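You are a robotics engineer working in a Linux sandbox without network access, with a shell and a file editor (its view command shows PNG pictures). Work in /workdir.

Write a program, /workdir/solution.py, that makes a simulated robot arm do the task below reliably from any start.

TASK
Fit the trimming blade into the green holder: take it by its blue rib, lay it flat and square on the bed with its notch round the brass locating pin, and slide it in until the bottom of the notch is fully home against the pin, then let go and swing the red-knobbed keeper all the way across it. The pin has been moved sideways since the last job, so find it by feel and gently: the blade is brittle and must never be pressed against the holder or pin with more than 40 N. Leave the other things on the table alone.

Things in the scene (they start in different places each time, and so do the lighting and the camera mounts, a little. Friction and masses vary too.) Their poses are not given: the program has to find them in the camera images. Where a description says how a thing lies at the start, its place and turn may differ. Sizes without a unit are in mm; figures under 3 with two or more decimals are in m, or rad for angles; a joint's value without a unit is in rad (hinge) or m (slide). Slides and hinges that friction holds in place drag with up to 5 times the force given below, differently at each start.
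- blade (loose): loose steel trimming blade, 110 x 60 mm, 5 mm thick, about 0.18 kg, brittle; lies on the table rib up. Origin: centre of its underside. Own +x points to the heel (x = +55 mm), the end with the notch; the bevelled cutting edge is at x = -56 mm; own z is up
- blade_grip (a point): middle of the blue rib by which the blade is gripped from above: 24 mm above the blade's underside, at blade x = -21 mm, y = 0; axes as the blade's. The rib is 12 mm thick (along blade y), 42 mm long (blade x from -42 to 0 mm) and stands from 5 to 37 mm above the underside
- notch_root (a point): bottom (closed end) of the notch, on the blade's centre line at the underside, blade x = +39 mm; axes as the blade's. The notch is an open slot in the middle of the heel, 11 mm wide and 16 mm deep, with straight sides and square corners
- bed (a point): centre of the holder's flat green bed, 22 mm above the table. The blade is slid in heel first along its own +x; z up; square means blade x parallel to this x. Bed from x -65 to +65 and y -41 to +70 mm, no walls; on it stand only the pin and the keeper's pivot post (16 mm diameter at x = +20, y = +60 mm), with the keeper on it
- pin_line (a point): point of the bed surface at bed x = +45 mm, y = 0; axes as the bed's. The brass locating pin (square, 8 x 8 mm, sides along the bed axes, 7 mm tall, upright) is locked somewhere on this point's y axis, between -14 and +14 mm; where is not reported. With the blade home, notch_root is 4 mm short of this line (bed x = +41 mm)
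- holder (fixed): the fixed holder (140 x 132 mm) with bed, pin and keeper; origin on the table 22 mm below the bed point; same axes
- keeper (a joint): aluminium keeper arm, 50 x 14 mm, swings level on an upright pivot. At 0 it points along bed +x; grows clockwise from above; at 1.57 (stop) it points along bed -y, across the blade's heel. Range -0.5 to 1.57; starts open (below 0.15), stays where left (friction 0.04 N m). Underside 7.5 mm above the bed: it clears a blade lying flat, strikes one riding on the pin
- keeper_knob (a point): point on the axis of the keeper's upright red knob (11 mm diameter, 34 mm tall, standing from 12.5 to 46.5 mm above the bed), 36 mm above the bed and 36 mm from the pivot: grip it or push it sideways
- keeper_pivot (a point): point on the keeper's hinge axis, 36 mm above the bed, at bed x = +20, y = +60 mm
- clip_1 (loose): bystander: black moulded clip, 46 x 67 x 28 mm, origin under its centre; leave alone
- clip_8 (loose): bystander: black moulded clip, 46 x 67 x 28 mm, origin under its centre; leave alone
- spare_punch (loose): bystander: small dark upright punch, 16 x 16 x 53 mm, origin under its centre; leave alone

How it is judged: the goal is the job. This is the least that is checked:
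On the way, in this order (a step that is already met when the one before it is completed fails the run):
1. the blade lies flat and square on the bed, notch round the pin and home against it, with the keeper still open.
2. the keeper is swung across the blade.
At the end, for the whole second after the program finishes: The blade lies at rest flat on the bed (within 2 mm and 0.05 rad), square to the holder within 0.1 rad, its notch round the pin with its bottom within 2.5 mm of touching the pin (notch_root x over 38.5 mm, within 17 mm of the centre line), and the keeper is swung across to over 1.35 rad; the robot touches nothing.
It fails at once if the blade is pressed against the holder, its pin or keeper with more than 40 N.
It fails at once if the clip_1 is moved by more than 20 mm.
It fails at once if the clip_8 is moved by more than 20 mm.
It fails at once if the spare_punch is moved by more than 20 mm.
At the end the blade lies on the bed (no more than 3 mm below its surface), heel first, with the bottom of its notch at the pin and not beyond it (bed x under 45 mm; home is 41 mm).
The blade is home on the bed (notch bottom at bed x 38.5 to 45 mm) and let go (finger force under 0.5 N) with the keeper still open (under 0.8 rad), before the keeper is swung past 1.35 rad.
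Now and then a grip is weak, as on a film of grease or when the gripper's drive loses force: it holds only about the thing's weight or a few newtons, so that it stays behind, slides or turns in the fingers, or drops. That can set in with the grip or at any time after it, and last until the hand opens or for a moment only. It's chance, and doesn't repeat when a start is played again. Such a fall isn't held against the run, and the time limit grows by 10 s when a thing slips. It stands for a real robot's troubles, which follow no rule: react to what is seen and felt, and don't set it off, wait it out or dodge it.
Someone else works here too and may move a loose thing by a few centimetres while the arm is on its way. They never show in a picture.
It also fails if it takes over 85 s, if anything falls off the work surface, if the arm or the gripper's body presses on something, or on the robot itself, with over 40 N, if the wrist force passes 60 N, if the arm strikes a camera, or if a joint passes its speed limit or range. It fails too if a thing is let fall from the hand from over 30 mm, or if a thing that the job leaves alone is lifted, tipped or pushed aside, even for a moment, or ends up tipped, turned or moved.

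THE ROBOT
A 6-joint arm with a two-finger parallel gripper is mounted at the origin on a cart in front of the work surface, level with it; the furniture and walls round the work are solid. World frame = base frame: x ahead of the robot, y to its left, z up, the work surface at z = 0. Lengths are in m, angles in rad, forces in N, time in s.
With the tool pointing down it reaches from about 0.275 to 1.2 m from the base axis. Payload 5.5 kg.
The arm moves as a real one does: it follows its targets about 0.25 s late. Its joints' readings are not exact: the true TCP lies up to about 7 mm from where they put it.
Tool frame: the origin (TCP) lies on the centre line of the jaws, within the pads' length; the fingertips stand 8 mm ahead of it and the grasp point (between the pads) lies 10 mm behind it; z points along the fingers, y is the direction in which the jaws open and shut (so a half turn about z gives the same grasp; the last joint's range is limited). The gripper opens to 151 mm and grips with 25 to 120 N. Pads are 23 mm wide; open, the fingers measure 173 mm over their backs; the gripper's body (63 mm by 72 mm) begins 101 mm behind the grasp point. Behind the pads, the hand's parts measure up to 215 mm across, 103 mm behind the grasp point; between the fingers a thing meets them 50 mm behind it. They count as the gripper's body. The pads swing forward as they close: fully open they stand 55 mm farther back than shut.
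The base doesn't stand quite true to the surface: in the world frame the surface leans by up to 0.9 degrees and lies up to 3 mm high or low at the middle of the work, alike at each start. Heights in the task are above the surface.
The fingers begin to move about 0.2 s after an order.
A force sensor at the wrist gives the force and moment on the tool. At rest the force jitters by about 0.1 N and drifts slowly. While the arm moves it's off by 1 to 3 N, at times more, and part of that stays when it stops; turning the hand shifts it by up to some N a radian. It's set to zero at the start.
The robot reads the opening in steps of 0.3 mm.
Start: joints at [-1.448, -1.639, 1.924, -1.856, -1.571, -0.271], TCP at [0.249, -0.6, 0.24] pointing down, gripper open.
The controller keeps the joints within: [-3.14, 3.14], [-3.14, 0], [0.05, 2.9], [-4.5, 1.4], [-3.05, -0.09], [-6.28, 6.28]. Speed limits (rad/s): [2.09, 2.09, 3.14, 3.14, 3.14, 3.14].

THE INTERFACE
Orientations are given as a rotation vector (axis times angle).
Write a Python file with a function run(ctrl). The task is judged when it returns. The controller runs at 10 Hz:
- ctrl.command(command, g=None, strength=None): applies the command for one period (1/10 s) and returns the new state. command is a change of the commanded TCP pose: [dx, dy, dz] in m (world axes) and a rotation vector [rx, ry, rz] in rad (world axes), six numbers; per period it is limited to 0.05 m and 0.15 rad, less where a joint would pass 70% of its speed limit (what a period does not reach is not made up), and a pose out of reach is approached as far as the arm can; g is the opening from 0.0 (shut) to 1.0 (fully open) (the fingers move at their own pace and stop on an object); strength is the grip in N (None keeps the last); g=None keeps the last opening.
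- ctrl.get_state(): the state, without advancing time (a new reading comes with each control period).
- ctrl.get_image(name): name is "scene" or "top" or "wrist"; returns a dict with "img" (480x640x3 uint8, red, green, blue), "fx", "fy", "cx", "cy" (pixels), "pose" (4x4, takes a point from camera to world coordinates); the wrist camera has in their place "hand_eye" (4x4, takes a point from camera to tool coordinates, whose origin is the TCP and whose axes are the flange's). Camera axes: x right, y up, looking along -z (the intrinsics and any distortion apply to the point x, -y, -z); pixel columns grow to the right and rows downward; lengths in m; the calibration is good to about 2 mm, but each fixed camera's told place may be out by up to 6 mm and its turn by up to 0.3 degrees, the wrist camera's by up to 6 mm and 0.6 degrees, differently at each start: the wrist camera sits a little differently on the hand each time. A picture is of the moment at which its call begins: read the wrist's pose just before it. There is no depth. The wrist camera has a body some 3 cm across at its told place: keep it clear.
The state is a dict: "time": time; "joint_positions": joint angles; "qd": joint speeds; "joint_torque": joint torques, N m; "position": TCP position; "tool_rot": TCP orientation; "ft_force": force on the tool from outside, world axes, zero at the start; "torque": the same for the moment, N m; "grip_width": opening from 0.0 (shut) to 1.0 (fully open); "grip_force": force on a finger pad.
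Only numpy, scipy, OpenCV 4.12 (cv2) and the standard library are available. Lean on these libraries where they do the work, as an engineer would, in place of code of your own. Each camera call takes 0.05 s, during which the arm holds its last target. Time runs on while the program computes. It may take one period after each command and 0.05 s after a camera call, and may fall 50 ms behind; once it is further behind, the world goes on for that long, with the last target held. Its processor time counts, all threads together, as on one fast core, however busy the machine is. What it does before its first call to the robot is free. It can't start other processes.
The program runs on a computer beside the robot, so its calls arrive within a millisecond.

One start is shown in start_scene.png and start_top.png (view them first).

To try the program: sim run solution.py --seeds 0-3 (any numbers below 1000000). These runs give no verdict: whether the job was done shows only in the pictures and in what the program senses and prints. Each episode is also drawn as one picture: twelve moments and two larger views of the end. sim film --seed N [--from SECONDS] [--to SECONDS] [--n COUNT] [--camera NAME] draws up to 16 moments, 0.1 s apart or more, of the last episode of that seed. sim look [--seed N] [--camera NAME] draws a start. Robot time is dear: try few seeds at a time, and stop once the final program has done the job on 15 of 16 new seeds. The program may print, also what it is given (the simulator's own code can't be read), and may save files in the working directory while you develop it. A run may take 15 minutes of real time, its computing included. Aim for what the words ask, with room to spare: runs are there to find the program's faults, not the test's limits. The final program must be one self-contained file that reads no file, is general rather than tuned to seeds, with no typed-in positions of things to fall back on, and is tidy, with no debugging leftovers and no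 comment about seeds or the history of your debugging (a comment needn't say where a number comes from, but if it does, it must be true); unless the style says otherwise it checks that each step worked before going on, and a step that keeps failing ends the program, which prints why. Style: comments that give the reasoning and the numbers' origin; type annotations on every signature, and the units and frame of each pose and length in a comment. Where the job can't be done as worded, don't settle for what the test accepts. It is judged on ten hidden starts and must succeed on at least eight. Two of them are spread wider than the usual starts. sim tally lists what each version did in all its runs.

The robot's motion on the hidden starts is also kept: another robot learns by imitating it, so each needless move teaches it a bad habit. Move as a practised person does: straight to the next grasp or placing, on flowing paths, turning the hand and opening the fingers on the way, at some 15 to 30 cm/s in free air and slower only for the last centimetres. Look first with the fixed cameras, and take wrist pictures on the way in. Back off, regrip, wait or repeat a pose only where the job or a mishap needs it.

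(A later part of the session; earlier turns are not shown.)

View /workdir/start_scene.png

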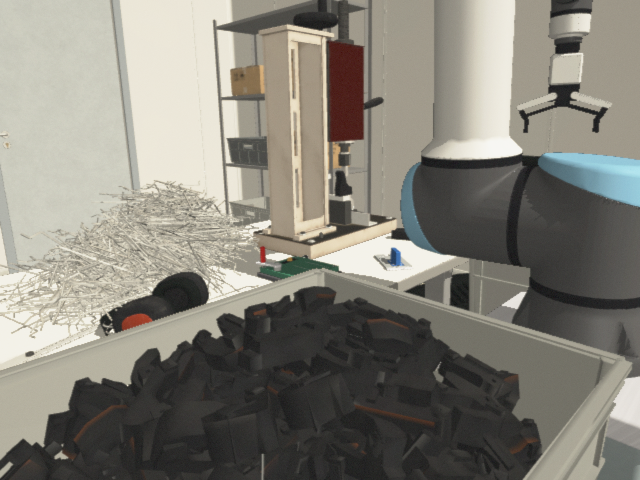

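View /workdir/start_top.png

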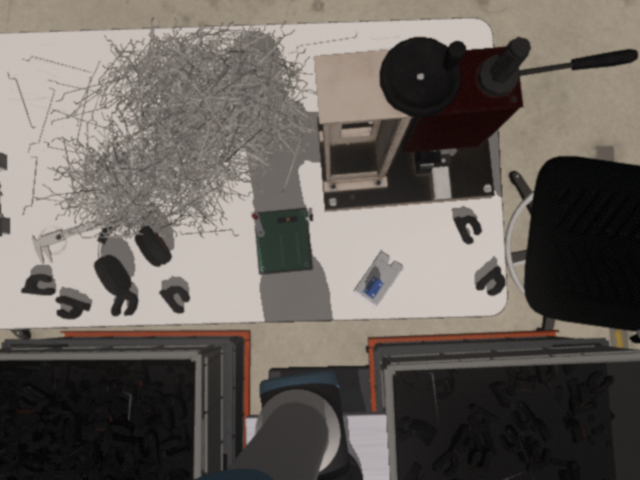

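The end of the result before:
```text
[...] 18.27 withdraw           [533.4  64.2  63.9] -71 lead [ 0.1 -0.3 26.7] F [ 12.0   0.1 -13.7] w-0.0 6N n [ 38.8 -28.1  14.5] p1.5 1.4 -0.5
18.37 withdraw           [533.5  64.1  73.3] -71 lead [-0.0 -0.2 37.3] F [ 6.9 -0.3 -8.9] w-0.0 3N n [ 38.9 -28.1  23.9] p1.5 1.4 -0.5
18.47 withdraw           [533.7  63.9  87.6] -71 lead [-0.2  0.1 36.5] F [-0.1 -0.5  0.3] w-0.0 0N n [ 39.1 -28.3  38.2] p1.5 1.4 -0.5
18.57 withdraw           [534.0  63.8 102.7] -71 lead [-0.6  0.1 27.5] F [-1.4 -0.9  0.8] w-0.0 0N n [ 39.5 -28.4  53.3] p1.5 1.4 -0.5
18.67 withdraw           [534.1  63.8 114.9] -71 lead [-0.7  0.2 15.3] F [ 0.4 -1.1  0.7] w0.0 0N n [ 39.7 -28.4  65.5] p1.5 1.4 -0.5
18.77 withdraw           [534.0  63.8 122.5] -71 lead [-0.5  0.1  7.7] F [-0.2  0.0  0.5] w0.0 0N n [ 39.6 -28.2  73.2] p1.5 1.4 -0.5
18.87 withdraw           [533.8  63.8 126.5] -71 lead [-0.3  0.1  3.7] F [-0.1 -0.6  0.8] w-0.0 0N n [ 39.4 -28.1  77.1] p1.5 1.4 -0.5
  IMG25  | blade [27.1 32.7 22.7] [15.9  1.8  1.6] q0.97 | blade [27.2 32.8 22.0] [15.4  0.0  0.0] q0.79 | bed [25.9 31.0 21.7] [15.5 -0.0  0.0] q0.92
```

```bash
cd /workdir; python3 dev/show.py 1 3.3 9 | cut -c1-230; python3 dev/show.py 2 0 10| grep -E "IMG|pick"| cut -c1-330
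```

View /workdir/pics/film_57_2.png

```text
3.37 pick               [ 459.8 -155.4   33.3] 13 lead [ 0.4  0.5 -7.5] F [-0.3  0.9 -0.9] w34.1 0N n [ -35.0 -179.6  -12.4] p-0.0 None -0.43
3.47 pick               [ 459.9 -155.1   29.5] 13 lead [ 0.2  0.2 -3.7] F [0.4 0.7 0.0] w34.1 0N n [ -34.8 -179.3  -16.2] p-0.0 None -0.43
3.57 pick               [ 460.0 -155.0   27.6] 13 lead [ 0.1  0.1 -1.7] F [ 0.5  0.8 -0.8] w34.1 0N n [ -34.7 -179.1  -18.1] p-0.0 None -0.43
3.67 pick               [ 460.1 -154.9   26.6] 13 lead [ 0.1  0.0 -0.8] F [ 0.6  0.9 -0.4] w34.1 0N n [ -34.6 -179.1  -19.1] p-0.0 None -0.43
3.77 pick               [ 460.2 -154.9   26.2] 13 lead [ 0.0  0.0 -0.4] F [ 0.8  1.0 -0.7] w19.6 0N n [ -34.5 -179.1  -19.5] p-0.0 None -0.43
3.87 pick               [ 460.5 -155.3   26.4] 13 lead [-0.4  0.4 -0.6] F [-1.2  2.2  7.3] w9.8 40N n [ -34.3 -179.5  -19.2] p-0.0 None -0.43
  IMG5  | blade [  -4.6 -151.7    1.8] [13.1  0.7 -0.0] q0.83
4.02 carry              [ 460.4 -155.1   26.6] 13 lead [ 0.1 -0.1  9.8] F [ 0.5  0.8 -2.5] w9.8 39N n [ -34.2 -179.4  -20.6] p0.8 None -0.43
4.12 carry              [ 460.1 -154.9   29.7] 13 lead [ 0.5 -0.4 26.6] F [ 0.9  0.4 -1.5] w11.7 4N n [ -34.4 -179.0  -17.5] p0.8 None -0.43
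  IMG6  | blade [  -5.3 -151.4    3.1] [13.3  2.5  0.0] q0.88
4.27 carry/lay_down     [ 460.6 -155.2   43.1] 13 lead [-0.0 -0.0 12.9] F [0.2 0.1 2.1] w11.7 3N n [ -34.3 -179.3   -7.2] p2.4 None -0.43
4.37 carry/lay_down     [ 460.8 -155.4   49.4] 13 lead [-0.2  0.2  5.1] F [-0.3  0.0  2.9] w5.6 0N n [ -34.1 -179.5   -0.9] p2.4 None -0.43
4.47 release            [ 460.7 -155.4   52.4] 13 lead [-0.2  0.1  2.1] F [-0.6  0.1  1.4] w0.0 0N n [ -34.1 -179.4    2.1] p2.4 None -0.43
4.57 release            [ 460.6 -155.3   53.6] 13 lead [-0.1  0.1  0.9] F [-0.4  0.0  1.3] w0.0 0N n [ -34.2 -179.3    3.3] p2.4 None -0.43
4.67 release            [ 460.6 -155.3   54.1] 13 lead [-0.1  0.0  0.4] F [-0.7 -0.1  1.3] w14.2 0N n [ -34.2 -179.3    3.8] p2.4 None -0.43
4.77 release            [ 460.6 -155.2   54.3] 13 lead [-0.0 -0.0  0.2] F [-0.6  0.3  1.4] w30.5 0N n [ -34.3 -179.2    4.0] p2.4 None -0.43
  IMG7  | blade [  -5.2 -151.8    2.4] [13.3  1.3  0.7] q0.85 | blade [  -4.9 -151.8    2.2] [13.4  0.0  0.0] q0.84
4.92 pick               [ 460.6 -155.3   54.1] 13 lead [ -0.2  -0.1 -10.1] F [-0.1 -0.0  0.5] w34.1 0N n [ -34.2 -179.3    3.8] p2.4 None -0.43
5.02 pick               [ 460.7 -155.5   50.8] 13 lead [ -0.3   0.1 -19.6] F [-0.2 -0.7  1.7] w34.1 0N n [ -34.2 -179.4    0.5] p2.4 None -0.43
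  IMG8  | pads [-2.8 -4.2 -0.7] q0.54 | blade [  -5.1 -151.7    1.5] [13.2  0.2  0.6] q0.82 | blade [  -5.0 -151.7    1.8] [13.2  0.0  0.0] q0.84
5.17 pick               [ 460.6 -155.5   40.4] 13 lead [ -0.2   0.2 -14.9] F [-0.1 -0.1  0.7] w34.1 0N n [ -34.4 -179.3   -9.9] p2.4 None -0.43
5.27 pick               [ 460.5 -155.5   34.1] 13 lead [-0.1  0.1 -8.7] F [ 0.5  0.2 -0.8] w34.1 0N n [ -34.5 -179.2  -16.2] p2.4 None -0.43
5.37 pick               [ 460.4 -155.4   29.9] 13 lead [ 0.0  0.0 -4.5] F [-0.1 -0.2  0.0] w34.1 0N n [ -34.6 -179.2  -20.4] p2.4 None -0.43
5.47 pick               [ 460.3 -155.3   27.6] 13 lead [ 0.0 -0.0 -2.2] F [-0.2 -0.2  0.3] w34.1 0N n [ -34.6 -179.2  -22.7] p2.4 None -0.43
5.57 pick               [ 460.3 -155.3   26.5] 13 lead [ 0.0 -0.0 -1.0] F [ 0.6 -0.1  0.6] w34.1 0N n [ -34.6 -179.2  -23.8] p2.4 None -0.43
5.67 pick               [ 460.3 -155.3   25.9] 13 lead [ 0.0 -0.0 -0.5] F [-0.2 -0.2  0.3] w34.1 0N n [ -34.7 -179.2  -24.4] p2.4 None -0.43
5.77 pick               [ 460.3 -155.3   25.7] 13 lead [ 0.0  0.0 -0.2] F [-0.2 -0.0  0.3] w19.6 0N n [ -34.6 -179.2  -24.6] p2.4 None -0.43
5.87 pick               [ 460.7 -155.7   25.9] 13 lead [-0.3  0.3 -0.5] F [-1.3  0.9  7.0] w9.8 40N n [ -34.4 -179.6  -24.4] p2.4 None -0.43
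  IMG9  | blade [  -4.6 -152.1    2.1] [13.5  0.7 -0.0] q0.94
6.02 carry              [ 460.6 -155.6   26.1] 13 lead [ 0.1 -0.1  9.8] F [ 0.0 -0.1 -2.0] w9.8 40N n [ -34.3 -179.5  -20.2] p0.7 None -0.43
6.12 carry              [ 460.1 -155.2   29.2] 13 lead [ 0.5 -0.5 26.7] F [ 0.2  0.5 -3.2] w9.8 40N n [ -34.6 -179.0  -17.1] p0.7 None -0.43
6.22 carry              [ 460.3 -155.4   38.7] 13 lead [ 0.3 -0.3 37.3] F [ 0.0  1.0 -1.5] w9.8 40N n [ -34.4 -179.2   -7.7] p0.7 None -0.43
6.32 carry              [ 460.7 -155.7   52.9] 13 lead [-0.0  0.1 37.8] F [-0.4  0.2 -2.8] w9.8 40N n [ -34.0 -179.5    6.5] p0.7 None -0.43
  IMG10  | blade [  -4.0 -151.6   32.0] [13.3  1.1  0.0] q0.72
6.47 carry/lay_down     [ 461.2 -155.7   74.5] 13 lead [ 0.0 10.5 23.7] F [ 0.4 -1.3  1.0] w9.8 40N n [ -32.9 -179.4   30.8] p1.1 None -0.43
6.57 carry/lay_down     [ 461.4 -151.9   84.8] 13 lead [ 1.0 27.7 13.6] F [-0.1 -0.9  1.9] w9.8 40N n [ -31.7 -175.7   41.1] p1.1 None -0.43
  IMG11  | blade [  -3.5 -148.0   62.6] [14.2 -1.2 -0.0] q0.69 | blade [  -1.1 -147.1   61.8] [ 14.0 -10.3  -0.2] q0.64 | blade [  -4.6 -148.2   60.0] [13.6  1.0 -0.0] q0.71 | blade [  -4.7 -148.8   64.0] [14.5 12.8  0.3] q0.76 | 
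6.72 carry/lay_down     [ 462.0 -137.0   93.7] 13 lead [-0.2 38.8 14.1] F [-1.4 -2.8  1.6] w9.8 40N n [ -29.8 -161.3   42.2] p12.9 None -0.43
6.82 carry/lay_down     [ 462.3 -122.0   99.0] 14 lead [-1.1 49.8 10.5] F [ 0.3 -0.9 -0.9] w9.8 40N n [ -25.5 -146.8   47.3] p12.9 None -0.43
6.92 carry/lay_down     [ 462.5 -102.1  103.7] 14 lead [-1.9 55.9  5.8] F [-1.0  0.2  0.9] w9.8 40N n [ -19.9 -127.6   51.9] p12.9 None -0.43
  IMG12  | blade [ -3.7 -98.6  81.8] [15.1 11.9  0.3] q0.77 | bed [19.6 39.6 24.0] [15.5  0.0  0.0] q0.03 | bed [25.1 30.7 22.1] [15.5  0.0 -0.0] q0.88
7.07 carry/lay_down     [462.1 -70.1 107.4] 14 lead [-0.8 49.8  2.0] F [ 0.6 -1.6  1.4] w9.8 40N n [-15.9 -86.1  55.1] p11.9 0.9 0.01
7.17 carry/lay_down     [462.2 -49.7 108.4] 14 lead [-0.3 50.1  1.0] F [0.1 1.3 0.6] w9.8 40N n [-10.5 -66.3  55.9] p11.9 0.9 0.01
7.27 carry/lay_down     [462.4 -28.9 108.9] 14 lead [-0.1 43.0  0.5] F [ 0.2 -1.3  0.8] w9.8 40N n [ -4.7 -46.3  56.2] p11.9 0.9 0.01
  IMG13  | blade [ -3.8 -25.2  86.5] [15.5 11.8  0.4] q0.73 | bed [25.5 30.9 22.0] [15.5 -0.0  0.0] q0.85
7.42 carry/lay_down     [462.6  -3.6 108.8] 14 lead [ 0.2 24.8 -9.9] F [0.5 0.3 1.7] w9.8 40N n [  1.9 -21.8  56.3] p11.8 1.4 -0.49
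7.52 carry/lay_down     [462.9   7.3 105.3] 14 lead [ -0.1  13.9 -26.4] F [0.3 0.5 3.1] w9.8 40N n [  5.1 -11.4  52.7] p11.8 1.4 -0.49
7.62 carry/lay_down     [463.1  14.1  95.8] 14 lead [ -0.3   7.1 -31.0] F [-0.1  0.2  0.8] w9.8 40N n [ 7.1 -5.0 43.2] p11.8 1.4 -0.49
  IMG14  | blade [-3.9 18.1 70.6] [14.2  9.0  0.1] q0.83 | bed [25.6 31.0 22.1] [15.5 -0.0 -0.0] q0.85
7.77 carry/lay_down     [462.9  18.8  78.3] 14 lead [  1.7   2.0 -20.6] F [ 0.4 -1.0  2.0] w9.8 40N n [ 7.6 -0.9 24.7] p9.0 1.4 -0.48
7.87 carry/lay_down     [463.3  20.0  69.3] 15 lead [  1.3   0.8 -11.7] F [0.1 0.0 0.2] w9.8 40N n [ 8.3  0.4 15.7] p9.0 1.4 -0.48
7.97 carry/lay_down     [463.7  20.5  63.5] 15 lead [ 0.9  0.3 -5.8] F [ 1.3 -0.5  1.0] w9.8 40N n [8.8 1.0 9.9] p9.0 1.4 -0.48
  IMG15  | blade [-3.3 24.4 36.7] [15.1  5.5  0.2] q0.92 | bed [25.9 30.9 22.4] [15.5 -0.0 -0.0] q0.84
8.12 carry/lay_down     [464.2  20.8  59.5] 15 lead [ 2.2  0.4 -3.5] F [ 0.5 -0.1  1.5] w9.8 40N n [9.5 1.6 6.6] p5.5 1.4 -0.48
8.22 carry/lay_down     [464.9  20.9  57.9] 15 lead [ 1.6  0.3 -2.0] F [0.9 0.1 0.7] w9.8 40N n [10.2  1.6  5.0] p5.5 1.4 -0.48
8.32 carry/lay_down     [465.5  21.1  56.9] 15 lead [ 0.9  0.1 -0.9] F [ 0.2 -0.4  1.3] w9.8 40N n [10.8  1.6  4.0] p5.5 1.4 -0.48
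  IMG16  | blade [-1.2 25.1 29.8] [15.5  3.2  0.1] q0.97 | bed [26.0 30.9 22.4] [15.5 -0.0 -0.0] q0.86
8.47 carry/lay_down     [466.1  21.2  56.1] 15 lead [ 1.4  0.1 -2.1] F [ 0.3 -0.3  1.3] w9.8 40N n [11.7  1.7  4.5] p3.2 1.4 -0.49
8.57 carry/lay_down     [466.5  21.3  55.4] 15 lead [ 1.0  0.1 -1.3] F [ 0.2 -0.2  1.2] w9.8 40N n [12.2  1.6  3.8] p3.2 1.4 -0.49
8.67 carry/lay_down     [466.9  21.4  54.7] 15 lead [ 0.6 -0.0 -1.3] F [-0.1  0.2  0.1] w9.8 40N n [12.5  1.6  3.1] p3.2 1.4 -0.49
8.77 carry/lay_down     [467.1  21.4  54.1] 15 lead [ 0.4 -0.0 -1.3] F [ 0.3 -0.1  0.2] w9.8 40N n [12.7  1.5  2.5] p3.2 1.4 -0.49
8.87 carry/lay_down     [467.2  21.4  53.5] 15 lead [ 0.3 -0.0 -1.3] F [-0.1 -0.0  0.4] w9.8 40N n [12.8  1.5  1.8] p3.2 1.4 -0.49
8.97 carry/lay_down     [467.3  21.4  52.9] 15 lead [ 0.2 -0.0 -1.2] F [-0.1 -0.0  0.1] w9.8 40N n [12.9  1.5  1.3] p3.2 1.4 -0.49
  IMG0  | bed [74.9 52.5 22.0] [-14.1   0.0  -0.0] q0.87 | blade [  -1.1 -127.4    0.0] [-162.2    0.0    0.0] q0.95
0.28 pick               [ 249.6 -600.0  240.0] -67 lead [ 4.0  7.9 -0.0] F [-0.3 -0.8 -0.1] w150.9 0N n [-104.4 -748.8  198.8] p-0.0 None -0.11
0.38 pick               [ 251.0 -597.1  240.0] -68 lead [10.9 21.4 -0.0] F [-0.3 -1.5 -0.8] w150.9 0N n [-104.2 -746.0  198.8] p-0.0 None -0.11
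0.48 pick               [ 255.1 -589.3  240.0] -70 lead [17.2 33.8 -0.0] F [-0.1 -0.6 -0.2] w141.1 0N n [-103.4 -738.2  198.7] p-0.0 None -0.11
0.58 pick               [ 261.9 -576.3  240.0] -72 lead [20.7 41.1 -0.0] F [ 0.8 -0.4  0.2] w127.1 0N n [-102.0 -725.3  198.6] p-0.0 None -0.11
0.68 pick               [ 270.6 -559.9  240.2] -76 lead [22.4 44.9 -0.2] F [ 0.5 -0.3  0.7] w109.8 0N n [-100.2 -708.8  198.6] p-0.0 None -0.11
0.78 pick               [ 280.1 -541.5  240.3] -79 lead [23.1 46.8 -0.3] F [-0.6 -1.6  0.9] w89.7 0N n [ -98.5 -690.2  198.6] p-0.0 None -0.11
0.88 pick               [ 290.2 -522.2  240.2] -83 lead [23.4 47.7 -3.0] F [ 1.8 -0.7  1.1] w72.6 0N n [ -96.8 -670.4  198.3] p-0.0 None -0.11
0.98 pick               [ 300.4 -502.5  239.3] -87 lead [23.5 48.2 -9.5] F [-0.7 -0.1  2.3] w56.7 0N n [ -95.2 -650.0  197.2] p-0.0 None -0.11
1.08 pick               [ 310.7 -482.5  236.1] -91 lead [ 23.6  48.4 -14.0] F [ 0.6 -1.6 -0.0] w40.5 0N n [ -93.7 -629.1  193.8] p-0.0 None -0.11
1.18 pick               [ 321.1 -462.3  230.8] -95 lead [ 23.6  48.5 -16.4] F [-1.2 -2.0 -0.6] w34.1 0N n [ -92.3 -607.8  188.3] p-0.0 None -0.11
1.28 pick               [ 331.4 -442.1  224.2] -99 lead [ 23.6  48.6 -17.6] F [ 0.5 -2.4 -0.1] w34.1 0N n [ -90.9 -586.2  181.5] p-0.0 None -0.11
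1.38 pick               [ 341.8 -421.9  217.0] -103 lead [ 23.5  48.6 -18.2] F [ 0.3 -1.1 -2.0] w34.1 0N n [ -89.6 -564.3  174.0] p-0.0 None -0.11
1.48 pick               [ 352.1 -401.7  209.4] -107 lead [ 23.5  48.6 -18.5] F [ 1.2 -0.3 -2.1] w34.1 0N n [ -88.2 -542.2  166.3] p-0.0 None -0.11
1.58 pick               [ 362.5 -381.4  201.7] -111 lead [ 23.5  48.6 -18.6] F [-0.6  1.4 -0.0] w34.1 0N n [ -86.9 -519.8  158.4] p-0.0 None -0.11
1.68 pick               [ 372.9 -361.2  194.0] -115 lead [ 23.5  48.7 -18.6] F [ 0.3 -0.7 -1.0] w34.1 0N n [ -85.5 -497.1  150.4] p-0.0 None -0.11
1.78 pick               [ 383.2 -341.0  186.2] -119 lead [ 23.4  48.7 -18.6] F [ 0.0  0.1 -1.0] w34.1 0N n [ -84.1 -474.2  142.4] p-0.0 None -0.11
1.88 pick               [ 393.6 -320.8  178.4] -123 lead [ 23.4  48.7 -18.6] F [ 0.3 -0.4  1.5] w34.1 0N n [ -82.7 -451.1  134.4] p-0.0 None -0.11
  IMG1  | pads [-3.5  1.2 -2.9] q0.57 | blade [   4.6 -119.0  -20.2] [-162.9    3.3    2.3] q0.64 | blade [   1.9 -123.4  -13.6] [-162.4    2.0    2.8] q0.63 | blade [ -23.9 -159.2   38.4] [-161.9    1.5   -2.3] q0.74 | blade [ -23.8 -160.6   39.8] [-161.2    0.0   -0.0] q0.67
2.22 pick               [ 414.7 -277.3  161.9] -132 lead [11.2 24.5 -2.2] F [-0.5 -0.4 -0.7] w34.1 0N n [ -80.2 -400.6  117.5] p-0.0 None -0.11
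2.32 pick               [ 419.1 -268.1  160.8] -134 lead [15.7 34.7 -1.1] F [ 0.0 -0.9 -0.4] w34.1 0N n [ -80.0 -389.7  116.3] p-0.0 None -0.11
2.42 pick               [ 425.5 -254.7  160.2] -137 lead [18.1 40.5 -0.5] F [-1.7 -0.4  0.3] w34.1 0N n [ -79.7 -373.5  115.5] p-0.0 None -0.11
  IMG2  | pads [-3.9  1.2 -1.4] q0.58 | blade [ -20.7 -150.8   33.7] [-159.2    2.3   -0.8] q0.46 | blade [  -4.2 -133.6    1.8] [-162.2    2.6   -1.6] q0.61 | blade [ -11.5 -142.0   22.7] [-160.6   -3.3   -3.6] q0.68
2.73 pick               [ 441.4 -219.7  159.5] -145 lead [ 13.0  25.8 -10.3] F [ 0.1 -0.1  0.0] w34.1 0N n [ -79.2 -330.8  114.5] p-0.0 None -0.11
2.83 pick               [ 446.5 -210.2  156.2] -147 lead [ 18.7  36.5 -17.0] F [-2.5 -1.9 -0.7] w34.1 0N n [ -78.1 -319.1  111.2] p-0.0 None -0.11
2.92 pick               [ 454.1 -196.2  149.9] -150 lead [ 20.3  39.7 -19.5] F [-1.2  0.5 -0.3] w34.1 0N n [ -76.2 -301.9  105.2] p-0.0 None -0.11
  IMG3  | pads [-3.9  1.3 -1.4] q0.59 | blade [  -9.6 -144.2   17.6] [-155.1   -2.0  -13.8] q0.20 | blade [   9.8 -142.8    9.6] [-162.3   -0.0   -0.9] q0.68 | blade [   9.3 -143.3   10.9] [-162.2   -0.6    0.6] q0.64 | blade [   9.8 -142.9    9.6] [-162.4   -0.0   -0.0] q0.67
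3.24 pick               [ 472.3 -161.8  132.8] -156 lead [ 15.8  16.3 -13.7] F [ 0.2 -1.6  0.2] w34.1 0N n [ -71.6 -259.7   89.1] p-0.0 None -0.11
3.34 pick               [ 478.2 -155.9  127.9] -158 lead [ 20.6  15.0 -17.3] F [ 1.3 -0.7  1.4] w34.1 0N n [ -68.0 -251.5   84.0] p-0.0 None -0.11
3.44 pick               [ 486.4 -149.9  120.6] -159 lead [ 17.6  11.3 -29.0] F [-0.6  0.3  1.7] w34.1 0N n [ -62.1 -242.6   76.2] p-0.0 None -0.11
  IMG4  | pads [-4.5  1.3  0.2] q0.61 | blade [  11.7 -140.6    6.4] [-162.4    0.2   -0.6] q0.76 | blade [  11.7 -140.7    6.8] [-162.6    0.0   -0.0] q0.76
3.59 pick               [ 496.9 -143.3  104.4] -161 lead [  9.0   6.9 -32.9] F [ 0.4 -0.2  1.2] w34.1 0N n [ -54.0 -232.5   59.2] p-0.0 None -0.11
3.69 pick               [ 501.4 -140.6   91.4] -162 lead [  4.5   4.2 -39.9] F [ 0.0 -0.9  1.5] w34.1 0N n [ -50.5 -228.3   45.8] p-0.0 None -0.11
3.79 pick               [ 504.0 -138.8   75.5] -162 lead [  1.9   2.4 -37.9] F [-0.7  0.1  0.5] w34.1 0N n [ -48.5 -225.9   29.7] p-0.0 None -0.11
  IMG5  | pads [-3.5  1.3  0.3] q0.53 | blade [  13.0 -139.6   -0.0] [-162.6    2.2    1.1] q0.84 | blade [  13.8 -139.2   -2.2] [-162.6    0.0   -0.0] q0.81
3.94 pick               [ 505.5 -137.3   53.3] -162 lead [  2.5   2.4 -26.0] F [ 0.6  0.7 -0.1] w34.1 0N n [ -47.6 -224.0    7.4] p-0.0 None -0.11
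4.04 pick               [ 506.5 -136.5   42.2] -163 lead [  1.5   1.6 -20.4] F [ 1.8 -0.4 -1.0] w34.1 0N n [ -46.8 -223.0   -3.8] p-0.0 None -0.11
4.14 pick               [ 507.2 -135.7   33.2] -163 lead [  0.8   0.8 -11.4] F [-0.7 -0.5 -0.3] w34.1 0N n [ -46.3 -222.2  -12.8] p-0.0 None -0.11
  IMG6  | pads [-4.4  1.3 -0.1] q0.58 | blade [  14.4 -139.5   -1.4] [-162.6    2.0    0.8] q0.83 | blade [  14.2 -139.5   -2.2] [-162.6   -0.0    0.0] q0.88
4.29 pick               [ 507.7 -135.2   25.8] -163 lead [ 0.8  0.1 -4.0] F [ 0.2  0.2 -0.3] w34.1 0N n [ -46.0 -221.6  -20.2] p-0.0 None -0.11
4.39 pick               [ 507.9 -135.1   23.7] -163 lead [ 0.5 -0.0 -1.9] F [ 0.1 -0.3  0.1] w34.1 0N n [ -45.8 -221.4  -22.3] p-0.0 None -0.11
4.49 pick               [ 508.2 -135.1   22.7] -163 lead [ 0.3 -0.0 -0.9] F [0.2 0.4 0.5] w34.1 0N n [ -45.6 -221.4  -23.3] p-0.0 None -0.11
4.59 pick               [ 508.3 -135.1   22.3] -163 lead [ 0.1 -0.0 -0.4] F [0.2 0.2 0.5] w34.1 0N n [ -45.4 -221.4  -23.7] p-0.0 None -0.11
4.69 pick               [ 508.3 -135.2   22.1] -163 lead [ 0.1  0.0 -0.2] F [0.4 0.1 0.7] w19.6 0N n [ -45.3 -221.4  -24.0] p-0.0 None -0.11
4.79 pick               [ 508.7 -135.4   22.3] -163 lead [-0.3  0.3 -0.5] F [-1.1  0.3  6.2] w10.1 40N n [ -44.9 -221.6  -23.7] p-0.0 None -0.11
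  IMG7  | blade [  14.5 -139.4   -0.4] [-162.7    1.2    0.0] q0.92
  IMG8  | blade [  14.6 -139.2   26.4] [-162.7    1.6   -0.0] q0.96
  IMG9  | blade [  15.3 -138.0   60.2] [-161.3    2.1    0.1] q0.88
  IMG10  | blade [  17.4 -123.2   77.3] [-146.5    1.2    0.0] q0.85
  IMG11  | blade [  22.6 -100.5   78.5] [-124.4    2.3    0.0] q0.93
  IMG12  | blade [ 30.0 -74.6  77.3] [-101.3    3.3    0.0] q0.92
  IMG13  | blade [ 37.6 -46.3  79.3] [-78.1   3.6   0.0] q0.87
  IMG14  | blade [ 44.9 -15.4  77.5] [-55.1   3.2   0.0] q0.92 | bed [73.1 51.1 18.3] [-14.1  -0.0  -0.0] q0.83
  IMG15  | blade [49.6 17.3 76.5] [-32.1   2.1   0.0] q0.98 | bed [72.9 50.2 19.3] [-13.9  -0.0  -0.0] q0.79
  IMG16  | blade [52.9 41.5 72.8] [-17.1   2.3   0.0] q0.98 | bed [72.9 49.6 19.7] [-14.3  -0.0  -0.0] q0.83
  IMG17  | blade [54.0 47.7 37.9] [-14.5   2.0   0.0] q0.99 | bed [73.1 49.5 20.3] [-14.3  -0.0  -0.0] q0.81
  IMG18  | blade [53.9 48.0 24.6] [-14.4   1.9   0.0] q0.96 | bed [73.1 49.5 20.8] [-14.3  -0.0  -0.0] q0.82
  IMG19  | blade [54.3 47.9 21.8] [-14.4   1.7   0.0] q0.96 | bed [73.1 49.5 20.5] [-14.3  -0.0  -0.0] q0.81
```

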